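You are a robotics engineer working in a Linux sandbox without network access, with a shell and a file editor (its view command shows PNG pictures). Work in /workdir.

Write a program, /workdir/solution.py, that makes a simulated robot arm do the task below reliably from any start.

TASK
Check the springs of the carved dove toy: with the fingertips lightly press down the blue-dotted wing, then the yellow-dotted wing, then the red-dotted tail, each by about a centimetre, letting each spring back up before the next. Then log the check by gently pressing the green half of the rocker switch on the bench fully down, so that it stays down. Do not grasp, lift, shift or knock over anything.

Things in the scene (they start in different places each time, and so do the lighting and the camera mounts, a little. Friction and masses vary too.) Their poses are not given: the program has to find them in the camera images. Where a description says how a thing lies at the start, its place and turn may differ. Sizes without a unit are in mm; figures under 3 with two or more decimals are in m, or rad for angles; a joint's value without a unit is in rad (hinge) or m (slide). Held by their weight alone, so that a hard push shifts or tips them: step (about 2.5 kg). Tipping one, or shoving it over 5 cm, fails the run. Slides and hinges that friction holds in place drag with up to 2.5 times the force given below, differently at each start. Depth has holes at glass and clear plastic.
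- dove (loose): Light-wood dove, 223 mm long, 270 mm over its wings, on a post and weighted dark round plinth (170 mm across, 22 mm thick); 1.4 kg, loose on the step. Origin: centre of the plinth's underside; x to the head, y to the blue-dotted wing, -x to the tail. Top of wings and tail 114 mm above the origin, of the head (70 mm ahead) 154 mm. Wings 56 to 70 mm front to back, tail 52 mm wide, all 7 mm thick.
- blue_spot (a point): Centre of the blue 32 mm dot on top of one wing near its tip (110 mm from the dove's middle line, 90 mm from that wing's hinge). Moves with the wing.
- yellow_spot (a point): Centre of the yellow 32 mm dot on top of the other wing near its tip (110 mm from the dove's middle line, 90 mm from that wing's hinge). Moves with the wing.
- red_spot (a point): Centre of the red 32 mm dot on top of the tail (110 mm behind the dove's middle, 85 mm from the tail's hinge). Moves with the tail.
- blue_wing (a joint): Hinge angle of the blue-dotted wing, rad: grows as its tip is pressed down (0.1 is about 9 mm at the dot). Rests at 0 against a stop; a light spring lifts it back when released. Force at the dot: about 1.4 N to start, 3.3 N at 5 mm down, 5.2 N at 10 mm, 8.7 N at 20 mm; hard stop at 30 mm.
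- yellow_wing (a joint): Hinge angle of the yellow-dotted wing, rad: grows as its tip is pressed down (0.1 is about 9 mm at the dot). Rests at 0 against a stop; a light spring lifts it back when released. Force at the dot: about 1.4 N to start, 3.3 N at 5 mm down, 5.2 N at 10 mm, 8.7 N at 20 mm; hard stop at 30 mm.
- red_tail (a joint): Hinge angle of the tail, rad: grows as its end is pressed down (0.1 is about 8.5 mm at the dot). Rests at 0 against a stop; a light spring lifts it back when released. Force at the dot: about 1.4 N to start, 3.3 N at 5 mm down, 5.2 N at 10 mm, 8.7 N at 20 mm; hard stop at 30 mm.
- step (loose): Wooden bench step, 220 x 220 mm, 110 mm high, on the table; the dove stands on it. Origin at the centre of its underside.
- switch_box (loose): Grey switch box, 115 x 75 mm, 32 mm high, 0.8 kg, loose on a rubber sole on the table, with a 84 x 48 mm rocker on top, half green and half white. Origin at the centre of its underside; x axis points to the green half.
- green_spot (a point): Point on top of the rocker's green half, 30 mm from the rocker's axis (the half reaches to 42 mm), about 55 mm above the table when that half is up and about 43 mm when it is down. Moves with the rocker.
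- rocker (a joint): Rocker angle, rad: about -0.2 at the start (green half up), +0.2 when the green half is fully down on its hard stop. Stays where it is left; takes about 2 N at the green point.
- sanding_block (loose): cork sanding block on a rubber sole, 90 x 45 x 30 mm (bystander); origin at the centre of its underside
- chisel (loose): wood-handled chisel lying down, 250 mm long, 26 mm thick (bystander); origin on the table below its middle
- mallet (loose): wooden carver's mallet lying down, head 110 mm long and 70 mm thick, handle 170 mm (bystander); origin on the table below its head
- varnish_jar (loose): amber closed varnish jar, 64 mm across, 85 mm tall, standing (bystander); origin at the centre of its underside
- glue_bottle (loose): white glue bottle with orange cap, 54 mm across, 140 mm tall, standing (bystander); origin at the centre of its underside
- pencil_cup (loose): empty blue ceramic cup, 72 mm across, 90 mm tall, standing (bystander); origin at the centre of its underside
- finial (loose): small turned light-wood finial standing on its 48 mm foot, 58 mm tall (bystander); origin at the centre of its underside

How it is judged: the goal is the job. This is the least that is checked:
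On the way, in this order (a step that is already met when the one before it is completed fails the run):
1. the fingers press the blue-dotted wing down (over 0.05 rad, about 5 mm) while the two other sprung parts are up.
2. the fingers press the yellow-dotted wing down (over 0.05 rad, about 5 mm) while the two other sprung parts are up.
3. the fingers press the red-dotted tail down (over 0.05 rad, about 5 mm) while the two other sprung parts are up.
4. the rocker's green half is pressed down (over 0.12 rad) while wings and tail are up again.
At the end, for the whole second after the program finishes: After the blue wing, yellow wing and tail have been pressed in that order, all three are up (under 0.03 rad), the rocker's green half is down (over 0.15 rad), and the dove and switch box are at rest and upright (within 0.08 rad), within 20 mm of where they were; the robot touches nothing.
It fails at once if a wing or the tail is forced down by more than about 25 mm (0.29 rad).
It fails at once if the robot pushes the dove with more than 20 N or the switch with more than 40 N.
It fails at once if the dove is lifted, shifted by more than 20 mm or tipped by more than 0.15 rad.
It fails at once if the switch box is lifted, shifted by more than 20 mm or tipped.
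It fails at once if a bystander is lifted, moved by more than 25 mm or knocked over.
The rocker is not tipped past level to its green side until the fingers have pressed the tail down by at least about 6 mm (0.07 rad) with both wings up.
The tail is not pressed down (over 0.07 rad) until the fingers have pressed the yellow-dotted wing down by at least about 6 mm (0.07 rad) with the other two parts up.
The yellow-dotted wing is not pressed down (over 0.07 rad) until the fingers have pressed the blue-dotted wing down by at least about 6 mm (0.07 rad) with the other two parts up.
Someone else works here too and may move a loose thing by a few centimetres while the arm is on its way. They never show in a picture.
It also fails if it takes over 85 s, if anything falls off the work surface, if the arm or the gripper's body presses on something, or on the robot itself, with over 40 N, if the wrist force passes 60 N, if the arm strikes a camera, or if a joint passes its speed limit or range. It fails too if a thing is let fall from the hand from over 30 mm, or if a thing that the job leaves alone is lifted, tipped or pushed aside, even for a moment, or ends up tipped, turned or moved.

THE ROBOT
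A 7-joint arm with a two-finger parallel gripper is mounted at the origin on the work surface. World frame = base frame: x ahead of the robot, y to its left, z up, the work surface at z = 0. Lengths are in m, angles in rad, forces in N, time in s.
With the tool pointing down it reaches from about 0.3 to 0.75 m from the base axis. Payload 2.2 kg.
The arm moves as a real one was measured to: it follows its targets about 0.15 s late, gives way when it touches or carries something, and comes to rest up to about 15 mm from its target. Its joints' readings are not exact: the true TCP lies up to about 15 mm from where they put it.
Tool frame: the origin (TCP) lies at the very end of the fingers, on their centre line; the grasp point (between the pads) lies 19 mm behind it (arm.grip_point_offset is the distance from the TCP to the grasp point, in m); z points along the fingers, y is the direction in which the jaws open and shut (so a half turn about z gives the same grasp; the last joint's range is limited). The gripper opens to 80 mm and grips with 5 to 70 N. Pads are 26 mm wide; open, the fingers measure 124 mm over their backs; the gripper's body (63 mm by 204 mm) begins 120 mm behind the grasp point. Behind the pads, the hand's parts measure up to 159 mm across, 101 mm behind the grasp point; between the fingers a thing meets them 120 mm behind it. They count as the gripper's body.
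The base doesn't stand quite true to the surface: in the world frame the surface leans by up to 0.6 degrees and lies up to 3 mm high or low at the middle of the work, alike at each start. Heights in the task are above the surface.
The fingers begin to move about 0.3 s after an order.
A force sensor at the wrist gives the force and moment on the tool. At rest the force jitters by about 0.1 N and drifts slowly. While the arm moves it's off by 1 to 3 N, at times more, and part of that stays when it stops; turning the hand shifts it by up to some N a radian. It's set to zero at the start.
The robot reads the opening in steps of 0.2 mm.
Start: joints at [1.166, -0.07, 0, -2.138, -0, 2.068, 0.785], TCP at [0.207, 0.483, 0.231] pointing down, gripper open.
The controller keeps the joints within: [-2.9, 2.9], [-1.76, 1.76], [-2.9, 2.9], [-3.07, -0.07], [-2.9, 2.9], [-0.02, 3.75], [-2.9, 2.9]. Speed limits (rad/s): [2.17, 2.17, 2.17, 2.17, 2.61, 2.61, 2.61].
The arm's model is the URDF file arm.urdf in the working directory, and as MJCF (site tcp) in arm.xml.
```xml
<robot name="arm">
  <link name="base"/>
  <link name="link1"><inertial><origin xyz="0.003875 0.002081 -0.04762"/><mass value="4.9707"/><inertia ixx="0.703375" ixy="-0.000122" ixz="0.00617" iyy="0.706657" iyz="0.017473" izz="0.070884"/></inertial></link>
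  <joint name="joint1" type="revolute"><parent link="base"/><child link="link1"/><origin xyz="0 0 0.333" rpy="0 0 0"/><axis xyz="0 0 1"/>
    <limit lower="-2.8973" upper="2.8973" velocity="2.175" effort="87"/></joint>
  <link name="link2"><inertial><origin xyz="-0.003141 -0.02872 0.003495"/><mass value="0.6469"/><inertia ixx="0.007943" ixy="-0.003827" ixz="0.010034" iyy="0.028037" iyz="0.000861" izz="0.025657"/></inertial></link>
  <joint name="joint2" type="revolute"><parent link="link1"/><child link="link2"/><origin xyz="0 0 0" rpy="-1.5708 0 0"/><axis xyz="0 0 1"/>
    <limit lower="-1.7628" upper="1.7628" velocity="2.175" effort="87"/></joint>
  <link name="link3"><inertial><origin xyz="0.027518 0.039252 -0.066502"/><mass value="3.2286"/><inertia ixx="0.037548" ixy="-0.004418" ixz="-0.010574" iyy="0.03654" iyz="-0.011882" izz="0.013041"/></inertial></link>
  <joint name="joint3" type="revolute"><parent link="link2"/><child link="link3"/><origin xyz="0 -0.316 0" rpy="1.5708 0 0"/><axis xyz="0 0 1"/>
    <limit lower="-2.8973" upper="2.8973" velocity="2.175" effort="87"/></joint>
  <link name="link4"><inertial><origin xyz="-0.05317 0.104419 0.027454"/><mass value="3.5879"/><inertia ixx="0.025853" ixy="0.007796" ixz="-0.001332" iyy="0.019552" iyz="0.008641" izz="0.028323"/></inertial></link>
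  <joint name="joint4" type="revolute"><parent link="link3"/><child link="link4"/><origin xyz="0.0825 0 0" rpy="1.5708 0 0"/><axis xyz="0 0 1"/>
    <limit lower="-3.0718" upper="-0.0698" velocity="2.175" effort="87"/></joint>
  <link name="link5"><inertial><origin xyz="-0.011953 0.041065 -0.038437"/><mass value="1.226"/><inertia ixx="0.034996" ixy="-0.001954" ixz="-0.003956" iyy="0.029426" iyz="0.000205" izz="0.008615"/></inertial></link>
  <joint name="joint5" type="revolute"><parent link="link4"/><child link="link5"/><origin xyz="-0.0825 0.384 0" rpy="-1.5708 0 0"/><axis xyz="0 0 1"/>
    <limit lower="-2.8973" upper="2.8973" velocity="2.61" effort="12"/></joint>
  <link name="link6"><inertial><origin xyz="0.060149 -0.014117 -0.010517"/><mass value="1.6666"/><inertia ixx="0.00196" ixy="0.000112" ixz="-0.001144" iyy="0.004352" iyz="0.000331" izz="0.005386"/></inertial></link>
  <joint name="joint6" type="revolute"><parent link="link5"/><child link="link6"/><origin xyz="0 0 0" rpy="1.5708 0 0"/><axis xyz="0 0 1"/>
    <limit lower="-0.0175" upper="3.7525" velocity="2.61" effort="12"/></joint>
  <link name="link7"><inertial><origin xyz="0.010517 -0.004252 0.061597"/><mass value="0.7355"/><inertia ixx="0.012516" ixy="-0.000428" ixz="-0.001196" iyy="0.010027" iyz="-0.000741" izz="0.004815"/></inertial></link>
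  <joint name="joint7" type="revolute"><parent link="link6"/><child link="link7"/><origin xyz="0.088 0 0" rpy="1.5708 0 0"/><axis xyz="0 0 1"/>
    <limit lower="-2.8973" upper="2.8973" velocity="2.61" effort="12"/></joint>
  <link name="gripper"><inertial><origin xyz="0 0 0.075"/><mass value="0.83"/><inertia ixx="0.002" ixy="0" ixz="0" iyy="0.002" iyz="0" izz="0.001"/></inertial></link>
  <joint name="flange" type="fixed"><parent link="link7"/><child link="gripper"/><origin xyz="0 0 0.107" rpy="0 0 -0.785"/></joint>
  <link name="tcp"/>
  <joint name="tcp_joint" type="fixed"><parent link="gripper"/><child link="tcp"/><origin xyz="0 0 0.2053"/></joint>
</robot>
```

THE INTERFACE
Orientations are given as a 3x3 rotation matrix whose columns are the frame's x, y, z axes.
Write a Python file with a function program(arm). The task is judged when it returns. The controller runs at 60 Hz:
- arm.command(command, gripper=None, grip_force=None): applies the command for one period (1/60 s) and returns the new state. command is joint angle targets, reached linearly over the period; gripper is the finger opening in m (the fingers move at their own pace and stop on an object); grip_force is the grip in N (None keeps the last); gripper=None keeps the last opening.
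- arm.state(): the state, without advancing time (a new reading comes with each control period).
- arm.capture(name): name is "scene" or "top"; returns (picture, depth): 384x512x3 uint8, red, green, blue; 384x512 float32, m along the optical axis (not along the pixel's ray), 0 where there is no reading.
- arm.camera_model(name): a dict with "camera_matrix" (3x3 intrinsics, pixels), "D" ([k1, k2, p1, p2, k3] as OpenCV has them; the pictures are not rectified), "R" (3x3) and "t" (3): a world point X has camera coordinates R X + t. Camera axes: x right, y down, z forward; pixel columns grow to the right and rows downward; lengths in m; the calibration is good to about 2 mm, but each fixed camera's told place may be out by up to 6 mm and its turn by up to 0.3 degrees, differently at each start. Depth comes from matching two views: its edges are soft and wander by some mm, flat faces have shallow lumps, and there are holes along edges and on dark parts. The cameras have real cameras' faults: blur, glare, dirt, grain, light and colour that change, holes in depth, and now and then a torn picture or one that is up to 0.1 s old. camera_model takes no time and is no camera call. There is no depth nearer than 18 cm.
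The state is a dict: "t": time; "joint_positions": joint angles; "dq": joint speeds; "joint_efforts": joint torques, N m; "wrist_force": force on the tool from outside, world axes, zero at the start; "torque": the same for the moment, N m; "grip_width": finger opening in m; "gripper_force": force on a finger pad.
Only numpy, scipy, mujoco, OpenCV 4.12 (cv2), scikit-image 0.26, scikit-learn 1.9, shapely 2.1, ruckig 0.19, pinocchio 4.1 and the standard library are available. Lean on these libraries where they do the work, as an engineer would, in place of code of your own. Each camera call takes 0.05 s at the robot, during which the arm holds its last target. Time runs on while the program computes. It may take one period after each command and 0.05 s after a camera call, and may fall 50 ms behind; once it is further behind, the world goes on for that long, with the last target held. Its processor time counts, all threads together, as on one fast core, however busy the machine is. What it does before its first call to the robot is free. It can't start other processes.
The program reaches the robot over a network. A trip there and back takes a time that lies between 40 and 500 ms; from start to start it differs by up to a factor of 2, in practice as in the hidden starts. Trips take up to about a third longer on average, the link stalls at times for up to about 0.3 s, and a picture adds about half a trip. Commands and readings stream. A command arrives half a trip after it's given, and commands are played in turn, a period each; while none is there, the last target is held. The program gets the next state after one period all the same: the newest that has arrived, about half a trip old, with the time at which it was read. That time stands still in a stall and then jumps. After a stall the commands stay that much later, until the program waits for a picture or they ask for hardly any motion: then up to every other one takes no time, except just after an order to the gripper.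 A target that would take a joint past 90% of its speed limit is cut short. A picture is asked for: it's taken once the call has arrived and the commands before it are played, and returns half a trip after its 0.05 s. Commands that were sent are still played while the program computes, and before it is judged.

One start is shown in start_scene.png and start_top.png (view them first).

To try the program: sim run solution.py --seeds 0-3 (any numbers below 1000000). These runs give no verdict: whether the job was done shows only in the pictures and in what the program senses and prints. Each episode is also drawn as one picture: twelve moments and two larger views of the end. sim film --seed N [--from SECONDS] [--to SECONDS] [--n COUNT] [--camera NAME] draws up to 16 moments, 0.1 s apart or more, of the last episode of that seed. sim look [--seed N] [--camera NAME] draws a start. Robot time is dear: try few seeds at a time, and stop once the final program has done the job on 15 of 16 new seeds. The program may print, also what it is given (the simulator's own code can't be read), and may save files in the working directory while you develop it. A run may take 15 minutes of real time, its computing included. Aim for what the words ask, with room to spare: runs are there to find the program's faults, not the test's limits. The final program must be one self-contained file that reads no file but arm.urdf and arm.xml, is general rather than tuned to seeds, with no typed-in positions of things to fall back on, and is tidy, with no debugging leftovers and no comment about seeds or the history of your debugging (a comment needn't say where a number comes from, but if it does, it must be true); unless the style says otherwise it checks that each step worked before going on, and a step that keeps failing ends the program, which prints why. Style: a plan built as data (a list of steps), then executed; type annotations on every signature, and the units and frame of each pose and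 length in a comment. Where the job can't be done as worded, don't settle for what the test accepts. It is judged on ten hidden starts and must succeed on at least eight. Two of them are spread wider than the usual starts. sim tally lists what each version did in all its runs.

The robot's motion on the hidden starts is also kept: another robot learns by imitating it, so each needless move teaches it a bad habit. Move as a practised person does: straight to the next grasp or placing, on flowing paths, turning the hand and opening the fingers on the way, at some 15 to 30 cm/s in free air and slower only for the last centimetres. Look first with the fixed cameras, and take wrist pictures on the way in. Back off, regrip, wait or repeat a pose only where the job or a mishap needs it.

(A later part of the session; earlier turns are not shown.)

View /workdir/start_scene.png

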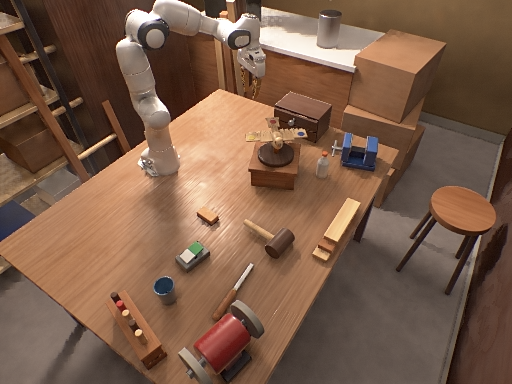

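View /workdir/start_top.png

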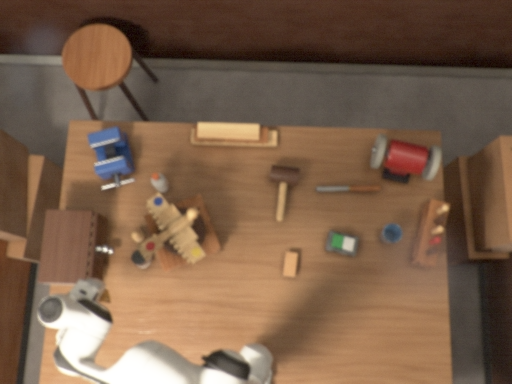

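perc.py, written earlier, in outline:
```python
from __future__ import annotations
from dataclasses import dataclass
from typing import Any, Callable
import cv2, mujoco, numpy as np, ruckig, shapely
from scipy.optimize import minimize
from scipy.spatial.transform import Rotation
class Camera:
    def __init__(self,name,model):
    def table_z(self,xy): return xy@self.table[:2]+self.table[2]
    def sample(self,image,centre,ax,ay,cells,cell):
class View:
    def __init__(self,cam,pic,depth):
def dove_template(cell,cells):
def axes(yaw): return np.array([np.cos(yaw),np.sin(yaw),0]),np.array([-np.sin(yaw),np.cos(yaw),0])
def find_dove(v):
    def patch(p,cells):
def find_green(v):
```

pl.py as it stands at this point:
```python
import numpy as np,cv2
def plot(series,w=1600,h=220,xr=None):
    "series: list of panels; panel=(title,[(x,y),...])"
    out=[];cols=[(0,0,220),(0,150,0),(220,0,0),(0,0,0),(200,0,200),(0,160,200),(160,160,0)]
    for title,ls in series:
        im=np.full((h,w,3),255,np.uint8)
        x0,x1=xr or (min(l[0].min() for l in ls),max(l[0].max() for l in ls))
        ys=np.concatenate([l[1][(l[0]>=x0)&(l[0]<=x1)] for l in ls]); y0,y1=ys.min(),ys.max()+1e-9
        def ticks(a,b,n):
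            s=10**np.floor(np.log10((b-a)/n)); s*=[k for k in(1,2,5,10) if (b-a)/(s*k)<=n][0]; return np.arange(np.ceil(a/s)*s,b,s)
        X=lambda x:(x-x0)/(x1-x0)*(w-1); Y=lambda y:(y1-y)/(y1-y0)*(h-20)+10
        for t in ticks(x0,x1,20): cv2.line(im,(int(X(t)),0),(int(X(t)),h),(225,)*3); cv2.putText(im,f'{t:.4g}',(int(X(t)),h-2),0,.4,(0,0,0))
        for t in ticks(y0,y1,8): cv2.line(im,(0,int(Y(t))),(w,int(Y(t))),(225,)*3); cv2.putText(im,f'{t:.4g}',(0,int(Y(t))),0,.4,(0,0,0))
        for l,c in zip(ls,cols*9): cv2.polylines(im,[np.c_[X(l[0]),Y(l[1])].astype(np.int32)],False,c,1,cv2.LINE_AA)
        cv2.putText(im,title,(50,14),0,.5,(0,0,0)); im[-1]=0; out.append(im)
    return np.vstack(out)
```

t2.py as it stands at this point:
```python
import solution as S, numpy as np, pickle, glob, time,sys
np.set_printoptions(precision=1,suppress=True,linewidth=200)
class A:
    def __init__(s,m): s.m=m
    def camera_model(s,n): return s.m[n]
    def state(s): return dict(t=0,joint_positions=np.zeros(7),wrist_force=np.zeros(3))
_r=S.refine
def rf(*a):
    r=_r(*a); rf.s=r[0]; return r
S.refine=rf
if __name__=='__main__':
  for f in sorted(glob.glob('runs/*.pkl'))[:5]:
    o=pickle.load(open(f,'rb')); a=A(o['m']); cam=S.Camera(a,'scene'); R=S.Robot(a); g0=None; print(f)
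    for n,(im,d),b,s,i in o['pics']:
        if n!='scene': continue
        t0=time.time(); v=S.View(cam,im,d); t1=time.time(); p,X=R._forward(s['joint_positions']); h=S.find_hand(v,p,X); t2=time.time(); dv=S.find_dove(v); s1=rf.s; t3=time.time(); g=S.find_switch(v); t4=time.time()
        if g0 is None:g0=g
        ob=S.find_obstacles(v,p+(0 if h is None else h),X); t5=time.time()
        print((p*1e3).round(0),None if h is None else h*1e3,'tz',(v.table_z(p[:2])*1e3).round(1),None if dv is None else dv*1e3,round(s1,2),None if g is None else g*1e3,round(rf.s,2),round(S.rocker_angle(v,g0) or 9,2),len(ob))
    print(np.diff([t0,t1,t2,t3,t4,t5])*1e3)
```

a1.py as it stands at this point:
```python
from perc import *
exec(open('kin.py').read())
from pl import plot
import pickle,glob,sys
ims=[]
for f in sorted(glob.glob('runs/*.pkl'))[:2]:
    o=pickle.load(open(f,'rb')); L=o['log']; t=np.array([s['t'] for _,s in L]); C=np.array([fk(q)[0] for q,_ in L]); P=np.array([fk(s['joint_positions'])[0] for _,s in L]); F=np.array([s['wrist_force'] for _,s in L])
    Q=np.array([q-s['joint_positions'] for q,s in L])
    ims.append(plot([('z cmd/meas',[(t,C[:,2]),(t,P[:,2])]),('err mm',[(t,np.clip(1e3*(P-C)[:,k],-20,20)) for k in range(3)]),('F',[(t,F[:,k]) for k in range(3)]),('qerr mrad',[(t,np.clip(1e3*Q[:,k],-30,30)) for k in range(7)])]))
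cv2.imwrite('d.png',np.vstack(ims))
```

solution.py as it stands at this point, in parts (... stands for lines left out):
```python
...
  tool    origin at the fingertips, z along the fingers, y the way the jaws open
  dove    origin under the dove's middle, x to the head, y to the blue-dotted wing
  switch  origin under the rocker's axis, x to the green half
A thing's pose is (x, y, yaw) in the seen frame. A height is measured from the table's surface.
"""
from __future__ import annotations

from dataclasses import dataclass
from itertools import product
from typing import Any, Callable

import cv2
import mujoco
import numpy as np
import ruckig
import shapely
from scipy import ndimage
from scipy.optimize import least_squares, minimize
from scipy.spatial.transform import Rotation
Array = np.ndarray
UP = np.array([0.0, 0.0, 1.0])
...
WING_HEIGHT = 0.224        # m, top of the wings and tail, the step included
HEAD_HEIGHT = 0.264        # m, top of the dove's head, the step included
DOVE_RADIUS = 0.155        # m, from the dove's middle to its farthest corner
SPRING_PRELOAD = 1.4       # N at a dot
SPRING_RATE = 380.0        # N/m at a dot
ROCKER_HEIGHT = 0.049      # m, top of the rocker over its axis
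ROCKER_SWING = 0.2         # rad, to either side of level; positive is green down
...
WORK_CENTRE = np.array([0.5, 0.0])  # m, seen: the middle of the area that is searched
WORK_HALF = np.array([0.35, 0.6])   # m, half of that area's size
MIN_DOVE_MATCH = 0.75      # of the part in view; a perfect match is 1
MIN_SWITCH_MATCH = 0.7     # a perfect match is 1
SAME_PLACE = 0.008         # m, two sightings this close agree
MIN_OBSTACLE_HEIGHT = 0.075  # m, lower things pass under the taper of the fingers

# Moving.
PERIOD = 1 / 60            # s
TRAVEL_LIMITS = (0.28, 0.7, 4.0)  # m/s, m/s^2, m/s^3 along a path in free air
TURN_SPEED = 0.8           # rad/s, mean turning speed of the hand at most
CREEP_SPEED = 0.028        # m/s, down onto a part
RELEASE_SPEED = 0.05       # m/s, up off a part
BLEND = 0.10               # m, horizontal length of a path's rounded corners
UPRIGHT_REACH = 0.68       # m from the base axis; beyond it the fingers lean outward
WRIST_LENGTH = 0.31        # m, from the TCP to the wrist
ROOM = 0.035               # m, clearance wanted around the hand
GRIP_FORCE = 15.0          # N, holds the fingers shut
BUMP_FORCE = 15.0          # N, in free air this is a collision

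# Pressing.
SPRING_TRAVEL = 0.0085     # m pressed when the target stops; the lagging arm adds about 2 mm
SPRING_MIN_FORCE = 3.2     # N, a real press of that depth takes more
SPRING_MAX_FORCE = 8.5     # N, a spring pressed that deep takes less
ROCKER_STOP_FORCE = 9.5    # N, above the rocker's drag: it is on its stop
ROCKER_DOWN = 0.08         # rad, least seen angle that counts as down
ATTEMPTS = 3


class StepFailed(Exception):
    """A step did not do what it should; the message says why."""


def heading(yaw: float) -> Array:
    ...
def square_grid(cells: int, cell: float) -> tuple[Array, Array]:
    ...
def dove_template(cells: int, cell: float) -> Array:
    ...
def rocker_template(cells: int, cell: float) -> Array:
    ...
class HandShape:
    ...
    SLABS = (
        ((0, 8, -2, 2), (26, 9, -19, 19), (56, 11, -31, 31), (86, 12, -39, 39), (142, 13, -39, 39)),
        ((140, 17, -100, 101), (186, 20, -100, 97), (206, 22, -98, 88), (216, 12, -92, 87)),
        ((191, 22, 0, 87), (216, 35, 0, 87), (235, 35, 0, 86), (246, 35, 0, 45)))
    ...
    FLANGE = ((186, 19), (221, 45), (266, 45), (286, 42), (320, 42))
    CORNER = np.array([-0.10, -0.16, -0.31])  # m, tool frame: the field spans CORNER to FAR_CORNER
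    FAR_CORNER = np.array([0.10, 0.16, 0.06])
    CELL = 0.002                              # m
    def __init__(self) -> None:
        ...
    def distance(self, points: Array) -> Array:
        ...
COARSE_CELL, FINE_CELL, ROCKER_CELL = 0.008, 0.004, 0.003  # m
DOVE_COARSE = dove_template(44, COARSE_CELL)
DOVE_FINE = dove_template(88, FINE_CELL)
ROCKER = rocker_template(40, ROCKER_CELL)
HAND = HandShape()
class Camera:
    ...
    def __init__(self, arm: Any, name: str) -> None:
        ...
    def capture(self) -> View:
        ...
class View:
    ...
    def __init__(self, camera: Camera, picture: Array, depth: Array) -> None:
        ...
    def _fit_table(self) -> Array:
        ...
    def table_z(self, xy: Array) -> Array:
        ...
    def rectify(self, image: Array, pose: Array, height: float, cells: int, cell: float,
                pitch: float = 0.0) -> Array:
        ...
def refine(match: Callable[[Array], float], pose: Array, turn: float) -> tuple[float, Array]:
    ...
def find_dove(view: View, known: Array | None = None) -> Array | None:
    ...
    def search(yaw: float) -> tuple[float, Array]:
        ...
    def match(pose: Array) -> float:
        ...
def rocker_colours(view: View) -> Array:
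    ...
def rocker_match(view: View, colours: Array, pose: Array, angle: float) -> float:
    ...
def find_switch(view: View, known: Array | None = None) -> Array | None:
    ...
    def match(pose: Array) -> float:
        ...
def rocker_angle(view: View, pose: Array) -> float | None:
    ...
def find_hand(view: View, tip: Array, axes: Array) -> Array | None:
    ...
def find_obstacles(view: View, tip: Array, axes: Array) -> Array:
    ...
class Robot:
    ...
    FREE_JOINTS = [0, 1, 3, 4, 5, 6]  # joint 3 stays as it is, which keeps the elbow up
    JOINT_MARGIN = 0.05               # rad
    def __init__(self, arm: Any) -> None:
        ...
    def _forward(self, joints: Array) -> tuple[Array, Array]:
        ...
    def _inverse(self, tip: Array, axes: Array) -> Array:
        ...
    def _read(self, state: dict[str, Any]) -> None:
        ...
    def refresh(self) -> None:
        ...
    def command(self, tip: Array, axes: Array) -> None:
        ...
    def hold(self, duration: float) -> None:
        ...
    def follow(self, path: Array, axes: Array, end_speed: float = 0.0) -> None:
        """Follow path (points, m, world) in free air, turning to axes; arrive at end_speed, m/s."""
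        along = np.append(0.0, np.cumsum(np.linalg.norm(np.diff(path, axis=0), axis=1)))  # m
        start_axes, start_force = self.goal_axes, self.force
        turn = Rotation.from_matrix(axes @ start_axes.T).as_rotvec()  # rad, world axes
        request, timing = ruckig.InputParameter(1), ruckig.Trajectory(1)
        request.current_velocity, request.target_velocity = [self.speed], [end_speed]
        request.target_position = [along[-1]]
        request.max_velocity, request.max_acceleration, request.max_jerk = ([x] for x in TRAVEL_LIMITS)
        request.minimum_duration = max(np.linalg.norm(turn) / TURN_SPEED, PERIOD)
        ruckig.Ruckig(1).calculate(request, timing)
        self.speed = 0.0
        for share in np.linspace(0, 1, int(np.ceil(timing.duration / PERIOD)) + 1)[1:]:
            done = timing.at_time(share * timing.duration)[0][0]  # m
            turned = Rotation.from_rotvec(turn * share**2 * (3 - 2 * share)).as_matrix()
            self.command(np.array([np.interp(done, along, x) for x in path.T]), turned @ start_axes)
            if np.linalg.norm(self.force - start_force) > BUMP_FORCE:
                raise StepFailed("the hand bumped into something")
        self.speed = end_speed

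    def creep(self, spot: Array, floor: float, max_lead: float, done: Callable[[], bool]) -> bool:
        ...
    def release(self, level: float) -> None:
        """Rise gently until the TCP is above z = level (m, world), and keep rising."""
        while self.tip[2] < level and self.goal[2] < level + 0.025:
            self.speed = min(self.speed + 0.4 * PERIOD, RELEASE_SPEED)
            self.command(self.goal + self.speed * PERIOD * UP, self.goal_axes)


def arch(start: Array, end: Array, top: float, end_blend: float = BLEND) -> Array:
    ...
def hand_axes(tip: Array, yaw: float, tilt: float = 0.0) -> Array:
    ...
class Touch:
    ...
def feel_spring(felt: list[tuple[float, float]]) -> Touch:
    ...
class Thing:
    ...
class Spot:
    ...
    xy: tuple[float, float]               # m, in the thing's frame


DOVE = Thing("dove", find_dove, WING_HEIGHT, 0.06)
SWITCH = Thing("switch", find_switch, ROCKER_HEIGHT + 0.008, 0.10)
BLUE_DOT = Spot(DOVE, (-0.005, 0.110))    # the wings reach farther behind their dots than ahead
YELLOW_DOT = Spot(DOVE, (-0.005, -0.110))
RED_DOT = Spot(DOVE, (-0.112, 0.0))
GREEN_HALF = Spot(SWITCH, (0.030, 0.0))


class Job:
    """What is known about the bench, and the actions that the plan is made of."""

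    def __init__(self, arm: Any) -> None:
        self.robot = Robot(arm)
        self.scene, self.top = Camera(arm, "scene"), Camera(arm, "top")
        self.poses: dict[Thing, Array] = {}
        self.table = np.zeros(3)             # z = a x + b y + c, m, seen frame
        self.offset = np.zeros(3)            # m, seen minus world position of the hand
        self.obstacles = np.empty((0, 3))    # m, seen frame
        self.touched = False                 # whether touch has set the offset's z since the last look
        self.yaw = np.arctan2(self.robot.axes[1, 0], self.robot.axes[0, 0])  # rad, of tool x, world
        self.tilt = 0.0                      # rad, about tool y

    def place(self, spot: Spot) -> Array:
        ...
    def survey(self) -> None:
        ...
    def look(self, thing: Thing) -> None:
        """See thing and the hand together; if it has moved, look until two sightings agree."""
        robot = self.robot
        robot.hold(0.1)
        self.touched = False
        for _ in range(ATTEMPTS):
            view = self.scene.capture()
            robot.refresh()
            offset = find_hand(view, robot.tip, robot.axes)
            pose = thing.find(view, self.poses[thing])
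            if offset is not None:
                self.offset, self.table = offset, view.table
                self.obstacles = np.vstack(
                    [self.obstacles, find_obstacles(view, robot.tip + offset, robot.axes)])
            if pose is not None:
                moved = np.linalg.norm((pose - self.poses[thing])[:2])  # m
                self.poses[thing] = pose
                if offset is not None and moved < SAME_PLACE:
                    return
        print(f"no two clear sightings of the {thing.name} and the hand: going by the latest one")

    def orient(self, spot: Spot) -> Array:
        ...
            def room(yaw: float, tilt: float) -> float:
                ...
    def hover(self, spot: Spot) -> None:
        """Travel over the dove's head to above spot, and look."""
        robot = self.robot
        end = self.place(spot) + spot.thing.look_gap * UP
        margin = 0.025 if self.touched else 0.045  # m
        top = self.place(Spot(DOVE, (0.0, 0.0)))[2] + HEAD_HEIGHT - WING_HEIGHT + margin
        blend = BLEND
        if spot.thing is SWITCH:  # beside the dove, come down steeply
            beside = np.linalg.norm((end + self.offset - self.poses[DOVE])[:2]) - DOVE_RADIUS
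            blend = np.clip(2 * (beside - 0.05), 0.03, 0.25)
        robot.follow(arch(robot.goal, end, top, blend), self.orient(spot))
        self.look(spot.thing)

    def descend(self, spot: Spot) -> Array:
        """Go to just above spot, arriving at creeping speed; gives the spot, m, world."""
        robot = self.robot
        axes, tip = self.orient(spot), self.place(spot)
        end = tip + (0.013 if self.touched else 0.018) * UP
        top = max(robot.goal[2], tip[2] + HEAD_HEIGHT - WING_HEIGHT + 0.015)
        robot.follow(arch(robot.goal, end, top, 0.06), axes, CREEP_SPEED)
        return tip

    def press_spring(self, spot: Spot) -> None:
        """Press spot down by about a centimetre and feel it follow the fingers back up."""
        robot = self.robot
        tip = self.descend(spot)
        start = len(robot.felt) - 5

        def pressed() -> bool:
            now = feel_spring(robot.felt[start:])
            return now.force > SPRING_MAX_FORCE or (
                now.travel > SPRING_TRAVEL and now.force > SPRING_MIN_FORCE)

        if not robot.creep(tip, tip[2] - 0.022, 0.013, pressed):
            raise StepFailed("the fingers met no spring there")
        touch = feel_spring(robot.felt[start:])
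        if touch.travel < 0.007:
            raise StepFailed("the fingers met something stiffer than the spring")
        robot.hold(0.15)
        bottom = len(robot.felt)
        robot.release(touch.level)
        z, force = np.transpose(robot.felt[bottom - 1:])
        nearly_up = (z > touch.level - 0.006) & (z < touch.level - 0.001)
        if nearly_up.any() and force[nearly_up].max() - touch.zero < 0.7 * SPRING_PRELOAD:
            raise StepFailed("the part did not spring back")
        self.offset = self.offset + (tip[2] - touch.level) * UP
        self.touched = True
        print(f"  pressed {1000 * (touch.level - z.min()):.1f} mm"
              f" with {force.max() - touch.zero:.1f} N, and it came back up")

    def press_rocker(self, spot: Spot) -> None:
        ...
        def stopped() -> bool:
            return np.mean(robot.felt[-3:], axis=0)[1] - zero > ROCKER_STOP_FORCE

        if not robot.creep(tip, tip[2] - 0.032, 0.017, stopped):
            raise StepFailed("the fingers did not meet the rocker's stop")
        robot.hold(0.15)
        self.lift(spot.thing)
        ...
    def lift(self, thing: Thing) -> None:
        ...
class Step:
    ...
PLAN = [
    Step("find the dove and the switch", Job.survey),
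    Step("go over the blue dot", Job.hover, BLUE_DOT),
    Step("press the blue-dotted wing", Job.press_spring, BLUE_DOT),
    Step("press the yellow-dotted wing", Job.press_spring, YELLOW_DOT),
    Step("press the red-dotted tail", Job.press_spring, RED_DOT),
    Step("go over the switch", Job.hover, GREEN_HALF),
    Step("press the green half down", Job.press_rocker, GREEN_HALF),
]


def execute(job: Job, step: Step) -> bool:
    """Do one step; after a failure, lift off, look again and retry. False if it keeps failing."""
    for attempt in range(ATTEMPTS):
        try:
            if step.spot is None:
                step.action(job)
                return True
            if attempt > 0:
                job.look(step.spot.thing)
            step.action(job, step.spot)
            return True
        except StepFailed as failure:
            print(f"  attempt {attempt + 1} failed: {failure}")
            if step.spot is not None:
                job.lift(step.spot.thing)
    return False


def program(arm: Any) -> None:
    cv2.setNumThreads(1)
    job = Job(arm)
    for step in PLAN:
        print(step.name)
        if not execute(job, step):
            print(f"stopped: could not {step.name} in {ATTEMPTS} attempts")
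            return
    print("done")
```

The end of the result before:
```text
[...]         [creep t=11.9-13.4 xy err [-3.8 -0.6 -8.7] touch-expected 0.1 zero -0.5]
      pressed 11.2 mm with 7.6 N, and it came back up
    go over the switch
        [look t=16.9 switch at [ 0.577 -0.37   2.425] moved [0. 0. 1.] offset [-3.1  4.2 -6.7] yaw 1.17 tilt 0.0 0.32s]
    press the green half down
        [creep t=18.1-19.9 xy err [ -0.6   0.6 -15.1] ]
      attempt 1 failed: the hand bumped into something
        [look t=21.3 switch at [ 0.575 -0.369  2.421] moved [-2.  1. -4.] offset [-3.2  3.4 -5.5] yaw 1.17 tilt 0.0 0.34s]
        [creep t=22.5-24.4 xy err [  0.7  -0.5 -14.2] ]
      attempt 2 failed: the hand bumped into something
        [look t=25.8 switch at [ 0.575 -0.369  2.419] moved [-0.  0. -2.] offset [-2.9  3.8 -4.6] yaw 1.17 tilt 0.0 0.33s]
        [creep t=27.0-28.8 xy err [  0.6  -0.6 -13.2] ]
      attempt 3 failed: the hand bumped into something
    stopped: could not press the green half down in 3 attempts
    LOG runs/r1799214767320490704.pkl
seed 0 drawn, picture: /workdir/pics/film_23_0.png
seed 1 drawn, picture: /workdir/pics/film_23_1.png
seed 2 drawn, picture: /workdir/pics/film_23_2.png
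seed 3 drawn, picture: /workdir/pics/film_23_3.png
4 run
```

```bash
cd /workdir; cat > a5.py <<'E'
from perc import *
exec(open('kin.py').read())
from pl import plot
import pickle,sys
ims=[]
for f in sys.argv[1:]:
    o=pickle.load(open(f,'rb')); L=o['log']; t=np.array([s['t'] for _,s in L]); C=np.array([fk(q)[0] for q,_ in L]); P=np.array([fk(s['joint_positions'])[0] for _,s in L]); F=np.array([s['wrist_force'] for _,s in L])
    k=np.r_[True,np.diff(t)>0]; v=np.linalg.norm(np.gradient(P[k],t[k],axis=0),axis=1); vc=np.linalg.norm(np.gradient(C,axis=0),axis=1)*60
    s=np.r_[0,np.cumsum(np.linalg.norm(np.diff(C[:,:2],axis=0),axis=1))]; s2=np.r_[0,np.cumsum(np.linalg.norm(np.diff(P[:,:2],axis=0),axis=1))]
    ims.append(plot([('z cmd/meas',[(t,C[:,2]),(t,P[:,2])]),('speed',[(t,vc),(t[k],v)]),('F',[(t,F[:,k]) for k in range(3)]),('side',[(s,C[:,2]),(s2,P[:,2])])]))
cv2.imwrite('d.png',np.vstack(ims))
E
python a5.py runs/r1799214756491066157.pkl runs/r1799214756005445383.pkl
```

View /workdir/d.png

View /workdir/pics/film_23_2.png

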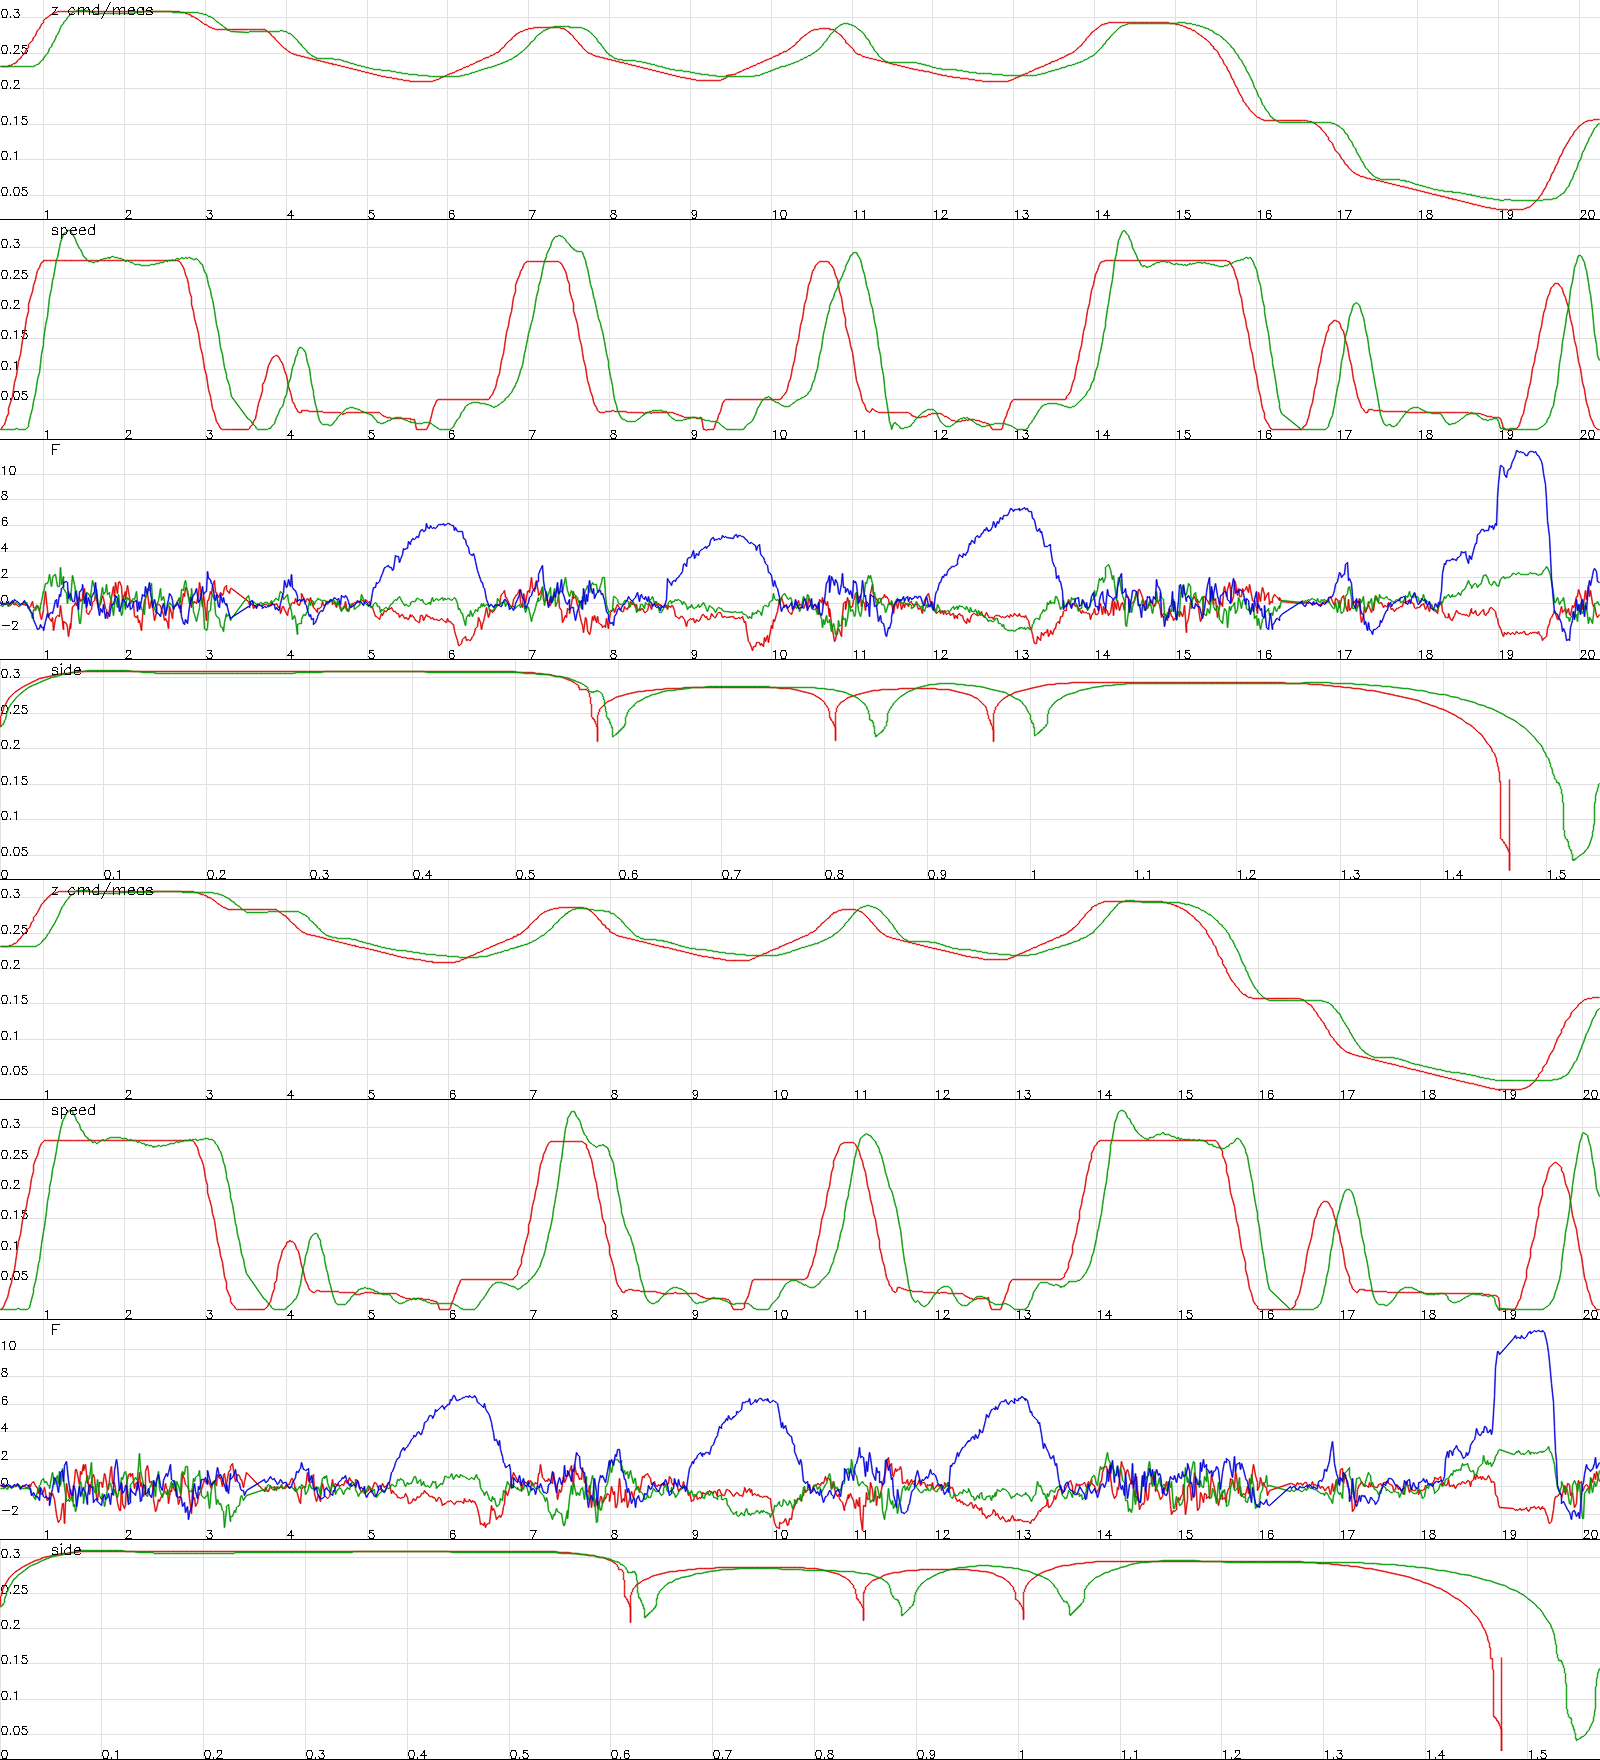

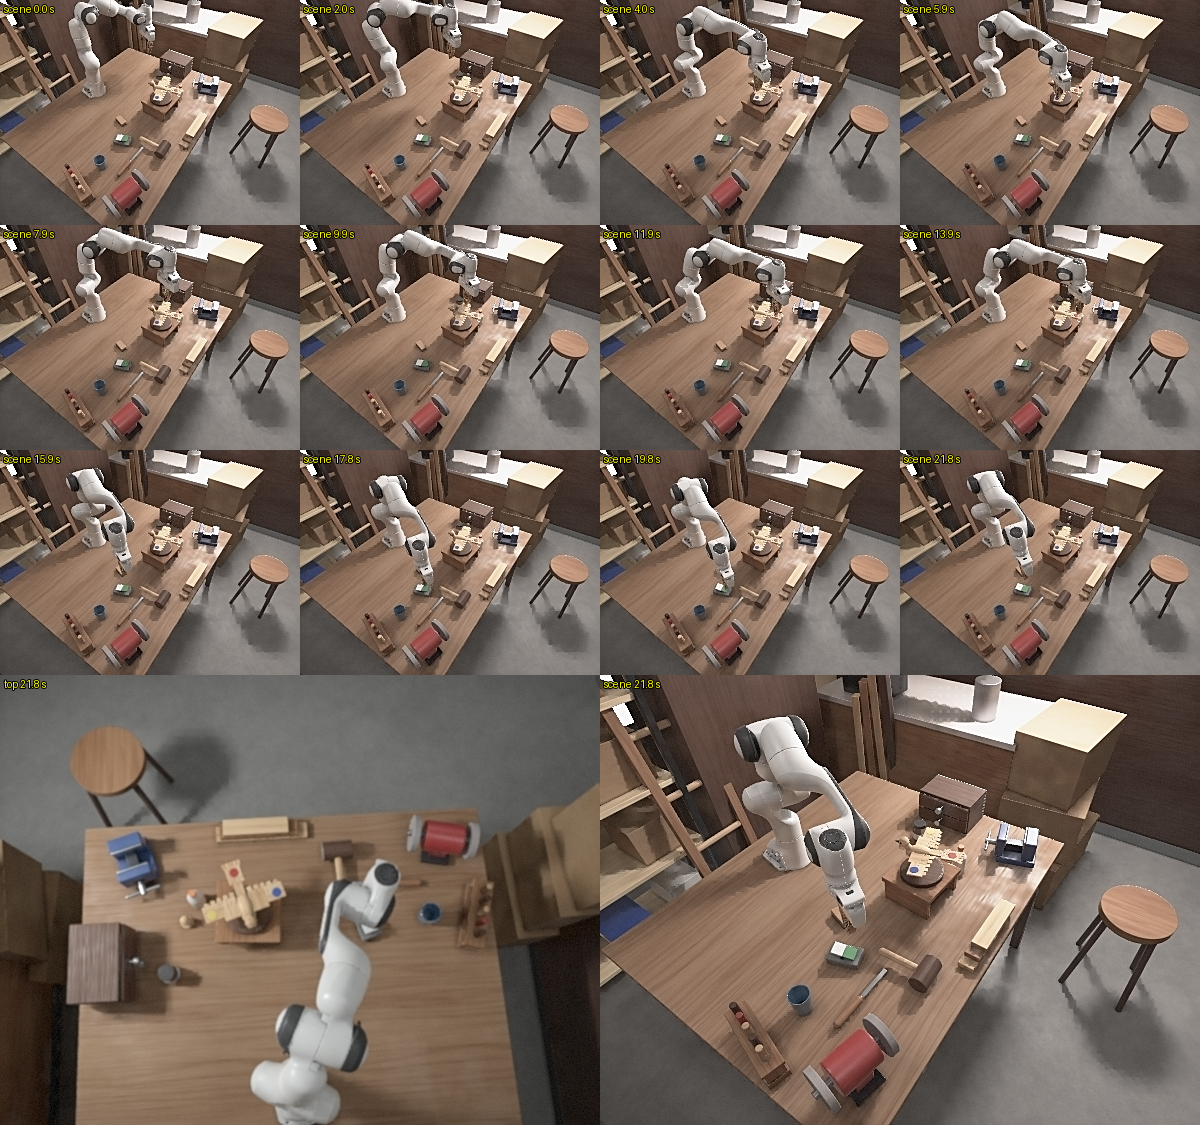

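```bash
cd /workdir; python - <<'E'
s=open('solution.py').read()
def rep(a,b):
    global s
    assert s.count(a)==1,a
    s=s.replace(a,b)
rep("from dataclasses import","from contextlib import suppress\nfrom dataclasses import")
rep("(0.28, 0.7, 4.0)","(0.26, 0.6, 3.5)")
rep("BUMP_FORCE = 15.0          # N, in free air this is a collision","BUMP_FORCE = 12.0          # N, in free air a rise by this much is a collision")
rep("start_axes, start_force = self.goal_axes, self.force","start_axes, max_force = self.goal_axes, np.linalg.norm(self.force) + BUMP_FORCE  # N")
rep("np.linalg.norm(self.force - start_force) > BUMP_FORCE","np.linalg.norm(self.force) > max_force")
rep("SPRING_TRAVEL = 0.0085     # m pressed when the target stops; the lagging arm adds about 2 mm","SPRING_TRAVEL = 0.008      # m pressed when the target stops; the lagging arm adds about 3 mm")
rep("SPRING_MIN_FORCE = 3.2 ","SPRING_MIN_FORCE = 3.6 ")
rep("ATTEMPTS = 3\n","EDGE_SHIFT = 0.007         # m, aim this much farther out when the fingertips' edge points at a hinge\nATTEMPTS = 3\n")
rep('''        while self.tip[2] < level and self.goal[2] < level + 0.025:
            self.speed = min(self.speed + 0.4 * PERIOD, RELEASE_SPEED)
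            self.command(self.goal + self.speed * PERIOD * UP, self.goal_axes)
''','''        pressed_at = self.tip[:2]  # m, world; aiming here takes off the sideways load
        while self.tip[2] < level and self.goal[2] < level + 0.025:
            self.speed = min(self.speed + 0.4 * PERIOD, RELEASE_SPEED)
            velocity = np.append(5.0 * (pressed_at - self.goal[:2]), self.speed)  # m/s
            self.command(self.goal + velocity * PERIOD, self.goal_axes)
''')
rep("GREEN_HALF = Spot(SWITCH, (0.030, 0.0))","GREEN_HALF = Spot(SWITCH, (0.028, 0.0))")
rep("RED_DOT = Spot(DOVE, (-0.112, 0.0))","RED_DOT = Spot(DOVE, (-0.110, 0.0))")
rep("self.touched = False                 # whether touch has set the offset's z since the last look","self.offset_known = False            # whether sight or touch has measured it")
rep("        robot.hold(0.1)\n        self.touched = False\n","        robot.hold(0.1)\n")
rep("self.offset, self.table = offset, view.table","self.offset, self.offset_known, self.table = offset, True, view.table")
rep("margin = 0.025 if self.touched else 0.045  # m","margin = 0.025 if self.offset_known else 0.045  # m")
rep("        blend = BLEND\n","        blend = 0.06  # m\n")
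rep('''        end = tip + (0.013 if self.touched else 0.018) * UP
''','''        outward = heading(self.poses[spot.thing][2])[:, :2] @ spot.xy / np.hypot(*spot.xy)
        tip = tip + EDGE_SHIFT * abs(axes[:, 0] @ outward) * outward
        end = tip + (0.014 if self.offset_known else 0.03) * UP
''')
rep('''        self.offset = self.offset + (tip[2] - touch.level) * UP
        self.touched = True
''','''        self.offset, self.offset_known = self.offset + (tip[2] - touch.level) * UP, True
''')
rep('''        robot.hold(0.15)
        self.lift(spot.thing)
''','''        robot.hold(0.1)
        robot.release(robot.tip[2] + 0.001)
        self.lift(spot.thing)
''')
i=s.index("def execute("); j=s.index("def program(")
s=s[:i]+'''def execute(job: Job, step: Step) -> bool:
    """Do one step; after a failure, lift off, look again and retry. False if it keeps failing."""
    spots = [] if step.spot is None else [step.spot]
    for attempt in range(ATTEMPTS):
        try:
            if attempt > 0 and step.spot is not None:
                job.look(step.spot.thing)
            step.action(job, *spots)
            return True
        except StepFailed as failure:
            print(f"  attempt {attempt + 1} failed: {failure}")
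            if step.spot is not None:
                with suppress(StepFailed):
                    job.lift(step.spot.thing)
    return False


'''+s[j:]
open('solution.py','w').write(s)
E
cat > post.py <<'E'
from t2 import *
import cv2
ims=[]
for f in sys.argv[1:]:
    o=pickle.load(open(f,'rb')); a=A(o['m']); cam=S.Camera(a,'scene'); k=g=None; out=[]
    for n,(im,d),b,s,i in o['pics']:
        if n!='scene': continue
        v=S.View(cam,im,d); p=S.find_dove(v,k); k=p if k is None else k; q=S.find_switch(v,g); g=q if g is None else g
        out.append(f"t{s['t']:.0f} d{None if p is None else ((p-k)*1e3).round(0)} s{None if q is None else ((q-g)*1e3)[:2].round(0)}")
    L=o['log']; t=np.array([s['t'] for _,s in L]); F=np.array([s['wrist_force'] for _,s in L])
    print(f[-9:-4],' | '.join(out[1:]),'stall',np.diff(t).max().round(2))
E
cat > go.sh <<'E'
cat solution.py dev.py rec.py > x.py; sim run x.py --seeds $1 > out.txt; grep -vE "^    (find|go over|press the)|printed|drawn" out.txt; python post.py $(grep LOG out.txt | awk '{print $2}')
E
bash go.sh 4-11
```

```text
seed 4: ran (22.85 s, 0.12 s of it while the program computed)
  peaks (forces smoothed over 0.04 s; joint_speed as a share of its limit): {'wrist_N': 13.03, 'joint_speed': 0.42}
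        [look t=3.8 dove at [ 0.521  0.058 -2.282] moved [ 2. -3.  7.] offset [-6.8  1.3 -0.4] yaw 1.17 tilt 0.0 0.46s]
        [creep t=5.0-6.4 xy err [  0.5   0.2 -12.4] touch-expected -4.4 zero -0.1]
      pressed 11.4 mm with 5.5 N, and it came back up
        [creep t=8.7-10.0 xy err [-0.6 -1.5 -7.8] touch-expected 0.2 zero 0.1]
      pressed 11.4 mm with 5.7 N, and it came back up
        [creep t=12.1-13.4 xy err [-3.7 -0.6 -8.1] touch-expected -0.1 zero -0.1]
      pressed 10.7 mm with 6.9 N, and it came back up
        [look t=16.7 switch at [ 0.514 -0.227 -2.917] moved [ 0. -0. -5.] offset [-6.7  1.9  3.7] yaw 1.17 tilt 0.0 0.32s]
        [creep t=18.0-19.6 xy err [ -1.9  -0.  -16.8] ]
      the rocker stays at +0.20 rad
    done
    LOG runs/r1799214861821299721.pkl
seed 5: ran (22.87 s, 0.12 s of it while the program computed)
  peaks (forces smoothed over 0.04 s; joint_speed as a share of its limit): {'wrist_N': 13.59, 'joint_speed': 0.41}
        [look t=3.1 dove at [ 0.459  0.232 -1.683] moved [-4. -0.  5.] offset [-8.9  1.6 -7.7] yaw 1.17 tilt 0.0 0.32s]
        [creep t=4.1-5.5 xy err [ 0.8  0.5 -8.6] touch-expected -0.6 zero 0.2]
      pressed 11.7 mm with 5.9 N, and it came back up
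        [creep t=7.9-9.2 xy err [ 0.4 -1.1 -8.4] touch-expected -0.4 zero -0.1]
      pressed 11.8 mm with 5.7 N, and it came back up
        [creep t=11.3-12.6 xy err [-2.9 -1.6 -7.8] touch-expected 0.2 zero -0.1]
      pressed 10.5 mm with 7.2 N, and it came back up
        [look t=16.7 switch at [ 0.528 -0.275  1.151] moved [ 0.  0. -3.] offset [-4.9  2.6 -4.4] yaw 1.17 tilt 0.0 0.37s]
        [creep t=18.0-19.7 xy err [ -0.6   2.2 -15.1] ]
      the rocker stays at +0.18 rad
    done
    LOG runs/r1799214861978386705.pkl
seed 6: ran (23.42 s, 0.1 s of it while the program computed)
  peaks (forces smoothed over 0.04 s; joint_speed as a share of its limit): {'wrist_N': 13.97, 'joint_speed': 0.4}
        [look t=3.8 dove at [ 0.548 -0.048 -1.148] moved [ -0.  -4. -16.] offset [-4.6  2.  -3.8] yaw 1.17 tilt 0.0 0.34s]
        [creep t=4.9-6.2 xy err [ 0.5 -0.1 -9.5] touch-expected -1.5 zero 0.0]
      pressed 11.3 mm with 5.2 N, and it came back up
        [creep t=8.6-9.9 xy err [-0.5  1.1 -8.6] touch-expected -0.6 zero 0.3]
      pressed 11.6 mm with 5.8 N, and it came back up
        [creep t=12.0-13.3 xy err [ 1.  -0.6 -8.1] touch-expected -0.1 zero 0.2]
      pressed 11.1 mm with 6.1 N, and it came back up
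        [look t=16.4 switch at [ 0.465 -0.238 -0.335] moved [ 0.  0. -6.] offset [-2.4  1.9 -2.1] yaw 1.17 tilt 0.0 0.33s]
        [creep t=17.7-19.8 xy err [  3.2  -1.5 -15.9] ]
      the rocker stays at +0.20 rad
    done
    LOG runs/r1799214861303318329.pkl
seed 7: ran (22.77 s, 0.11 s of it while the program computed)
  peaks (forces smoothed over 0.04 s; joint_speed as a share of its limit): {'wrist_N': 13.22, 'joint_speed': 0.45}
        [look t=3.4 dove at [0.587 0.048 1.691] moved [ 1. -0. 14.] offset [-8.3  7.7 -2.8] yaw 1.17 tilt 0.0 0.36s]
        [creep t=4.5-5.7 xy err [ 0.1  0.7 -4. ] touch-expected 4.4 zero -0.1]
      pressed 12.0 mm with 5.7 N, and it came back up
        [creep t=8.1-9.2 xy err [-2.9 -0.  -6.2] touch-expected 1.8 zero 0.0]
      pressed 11.4 mm with 6.1 N, and it came back up
        [creep t=11.3-13.3 xy err [-3.4  1.5 -9.4] touch-expected -1.4 zero 0.2]
      pressed 11.5 mm with 6.4 N, and it came back up
        [look t=16.5 switch at [ 0.488 -0.367  0.406] moved [ 0. -0. -1.] offset [-6.5  8.2 -3.9] yaw 1.17 tilt 0.0 0.46s]
        [creep t=17.9-19.5 xy err [ -0.2   2.1 -11.7] ]
      the rocker stays at +0.20 rad
    done
    LOG runs/r1799214861445179281.pkl
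seed 8: ran (23.47 s, 0.11 s of it while the program computed)
  peaks (forces smoothed over 0.04 s; joint_speed as a share of its limit): {'wrist_N': 13.75, 'joint_speed': 0.42}
        [look t=3.2 dove at [ 0.574  0.204 -0.879] moved [-0.  1. 15.] offset [  3.    2.2 -13.9] yaw 1.17 tilt 0.0 0.50s]
        [creep t=4.4-5.6 xy err [-1.  -0.6 -5.8] touch-expected 2.2 zero -0.2]
      pressed 10.8 mm with 6.8 N, and it came back up
        [creep t=8.0-9.3 xy err [-0.1 -0.8 -9.6] touch-expected -1.2 zero -0.1]
      pressed 12.4 mm with 5.0 N, and it came back up
        [creep t=11.5-12.7 xy err [ 0.7 -0.7 -7.1] touch-expected 0.9 zero -0.0]
      pressed 11.2 mm with 5.6 N, and it came back up
        [look t=16.9 switch at [ 0.405 -0.301 -1.513] moved [0. 0. 2.] offset [  1.4   3.2 -10.1] yaw 1.17 tilt 0.0 0.34s]
        [creep t=18.2-20.1 xy err [  0.8  -1.9 -13. ] ]
      the rocker stays at +0.20 rad
    done
    LOG runs/r1799214891070075035.pkl
seed 9: ran (21.42 s, 0.11 s of it while the program computed)
  peaks (forces smoothed over 0.04 s; joint_speed as a share of its limit): {'wrist_N': 13.61, 'joint_speed': 0.36}
        [look t=3.2 dove at [0.503 0.127 2.464] moved [-1.  0. -9.] offset [-9.4  7.3 -1.7] yaw 1.17 tilt 0.0 0.27s]
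        [creep t=4.2-5.3 xy err [ 0.3  0.7 -5.5] touch-expected 2.5 zero -0.2]
      pressed 11.4 mm with 5.8 N, and it came back up
        [creep t=7.7-8.9 xy err [-2.2 -1.  -8.5] touch-expected -0.5 zero -0.5]
      pressed 10.9 mm with 6.4 N, and it came back up
        [creep t=11.0-12.2 xy err [-0.8  0.8 -7.9] touch-expected 0.1 zero -0.2]
      pressed 10.5 mm with 6.6 N, and it came back up
        [look t=15.5 switch at [ 0.463 -0.341  1.397] moved [-0.  0.  5.] offset [-7.5  7.8 -4. ] yaw 1.17 tilt 0.0 0.28s]
        [creep t=16.7-18.3 xy err [ -0.9   2.1 -15.2] ]
      the rocker stays at +0.20 rad
    done
    LOG runs/r1799214888945378739.pkl
seed 10: ran (21.89 s, 0.12 s of it while the program computed)
  peaks (forces smoothed over 0.04 s; joint_speed as a share of its limit): {'wrist_N': 12.55, 'joint_speed': 0.43}
        [look t=3.5 dove at [0.602 0.04  1.882] moved [-1.  0.  1.] offset [0.2 4.7 0.9] yaw 1.17 tilt 0.0 0.38s]
        [creep t=4.6-5.9 xy err [ 1.3  0.2 -7.6] touch-expected 0.4 zero -0.2]
      pressed 11.4 mm with 5.6 N, and it came back up
        [creep t=8.3-9.5 xy err [-1.8 -0.7 -7.4] touch-expected 1.0 zero -0.1]
      pressed 11.7 mm with 6.2 N, and it came back up
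        [creep t=11.6-12.8 xy err [-2.4  1.  -8. ] touch-expected 0.0 zero -0.1]
      pressed 11.0 mm with 6.1 N, and it came back up
        [look t=15.8 switch at [ 0.406 -0.304  0.422] moved [-0.  0. -2.] offset [ 1.5  7.  -0.4] yaw 1.17 tilt 0.0 0.33s]
        [creep t=17.1-18.6 xy err [  0.8   1.2 -16. ] ]
      the rocker stays at +0.16 rad
    done
    LOG runs/r1799214889191451626.pkl
seed 11: ran (22.76 s, 0.12 s of it while the program computed)
  peaks (forces smoothed over 0.04 s; joint_speed as a share of its limit): {'wrist_N': 12.45, 'joint_speed': 0.45}
        [look t=3.9 dove at [ 0.563  0.04  -2.621] moved [ 4. -4. 20.] offset [-8.5 -0.7 -9.3] yaw 1.17 tilt 0.0 0.28s]
        [creep t=4.9-6.2 xy err [  0.2   0.2 -10.3] touch-expected -2.3 zero -0.0]
      pressed 11.3 mm with 5.4 N, and it came back up
        [creep t=8.5-9.8 xy err [-1.4 -1.6 -8.5] touch-expected -0.5 zero 0.1]
      pressed 11.0 mm with 6.3 N, and it came back up
        [creep t=11.8-13.2 xy err [-3.2 -0.9 -7.7] touch-expected 0.3 zero 0.2]
      pressed 10.6 mm with 6.4 N, and it came back up
        [look t=16.9 switch at [ 0.442 -0.39   2.003] moved [0. 0. 0.] offset [-7.1 -0.7 -5.8] yaw 1.17 tilt 0.0 0.28s]
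        [creep t=18.1-19.6 xy err [ -1.4   2.2 -16.9] ]
      the rocker stays at +0.20 rad
    done
    LOG runs/r1799214889176436813.pkl
8 run
99721 t4 d[ 2. -3.  7.] s[ 0. -0.] | t17 d[ -1.  -1. -11.] s[ 0. -0.] | t22 d[ -0.   1. -13.] s[-1. -1.] stall 0.38
86705 t3 d[-4. -0.  5.] s[-0.  0.] | t17 d[ -1.  -0. -15.] s[0. 0.] | t22 d[  1.   2. -17.] s[-0.  2.] stall 0.27
18329 t4 d[ -0.  -4. -16.] s[0. 0.] | t17 d[  0.  -4. -34.] s[0. 0.] | t22 d[  0.  -3. -11.] s[1. 0.] stall 0.26
79281 t4 d[ 1. -0. 14.] s[-0. -0.] | t17 d[ 1.  0. 12.] s[ 0. -0.] | t21 d[ 2.  0. -7.] s[1. 0.] stall 0.38
75035 t4 d[-0.  1. 15.] s[-0. -0.] | t17 d[-0.  0. -2.] s[0. 0.] | t22 d[ 1.  2. 18.] s[ 0. -1.] stall 0.42
78739 t3 d[-1.  0. -9.] s[-0.  0.] | t16 d[-1. -1. -3.] s[-0.  0.] | t20 d[  1.  -0. -15.] s[-0.  1.] stall 0.2
51626 t4 d[-1.  0.  1.] s[-0. -0.] | t16 d[-1.  0. -1.] s[-0.  0.] | t21 d[-2. -1. -5.] s[1. 0.] stall 0.31
36813 t4 d[ 4. -4. 20.] s[0. 0.] | t17 d[ 1.  1. -3.] s[0. 0.] | t21 d[1. 2. 1.] s[-1.  2.] stall 0.2
```

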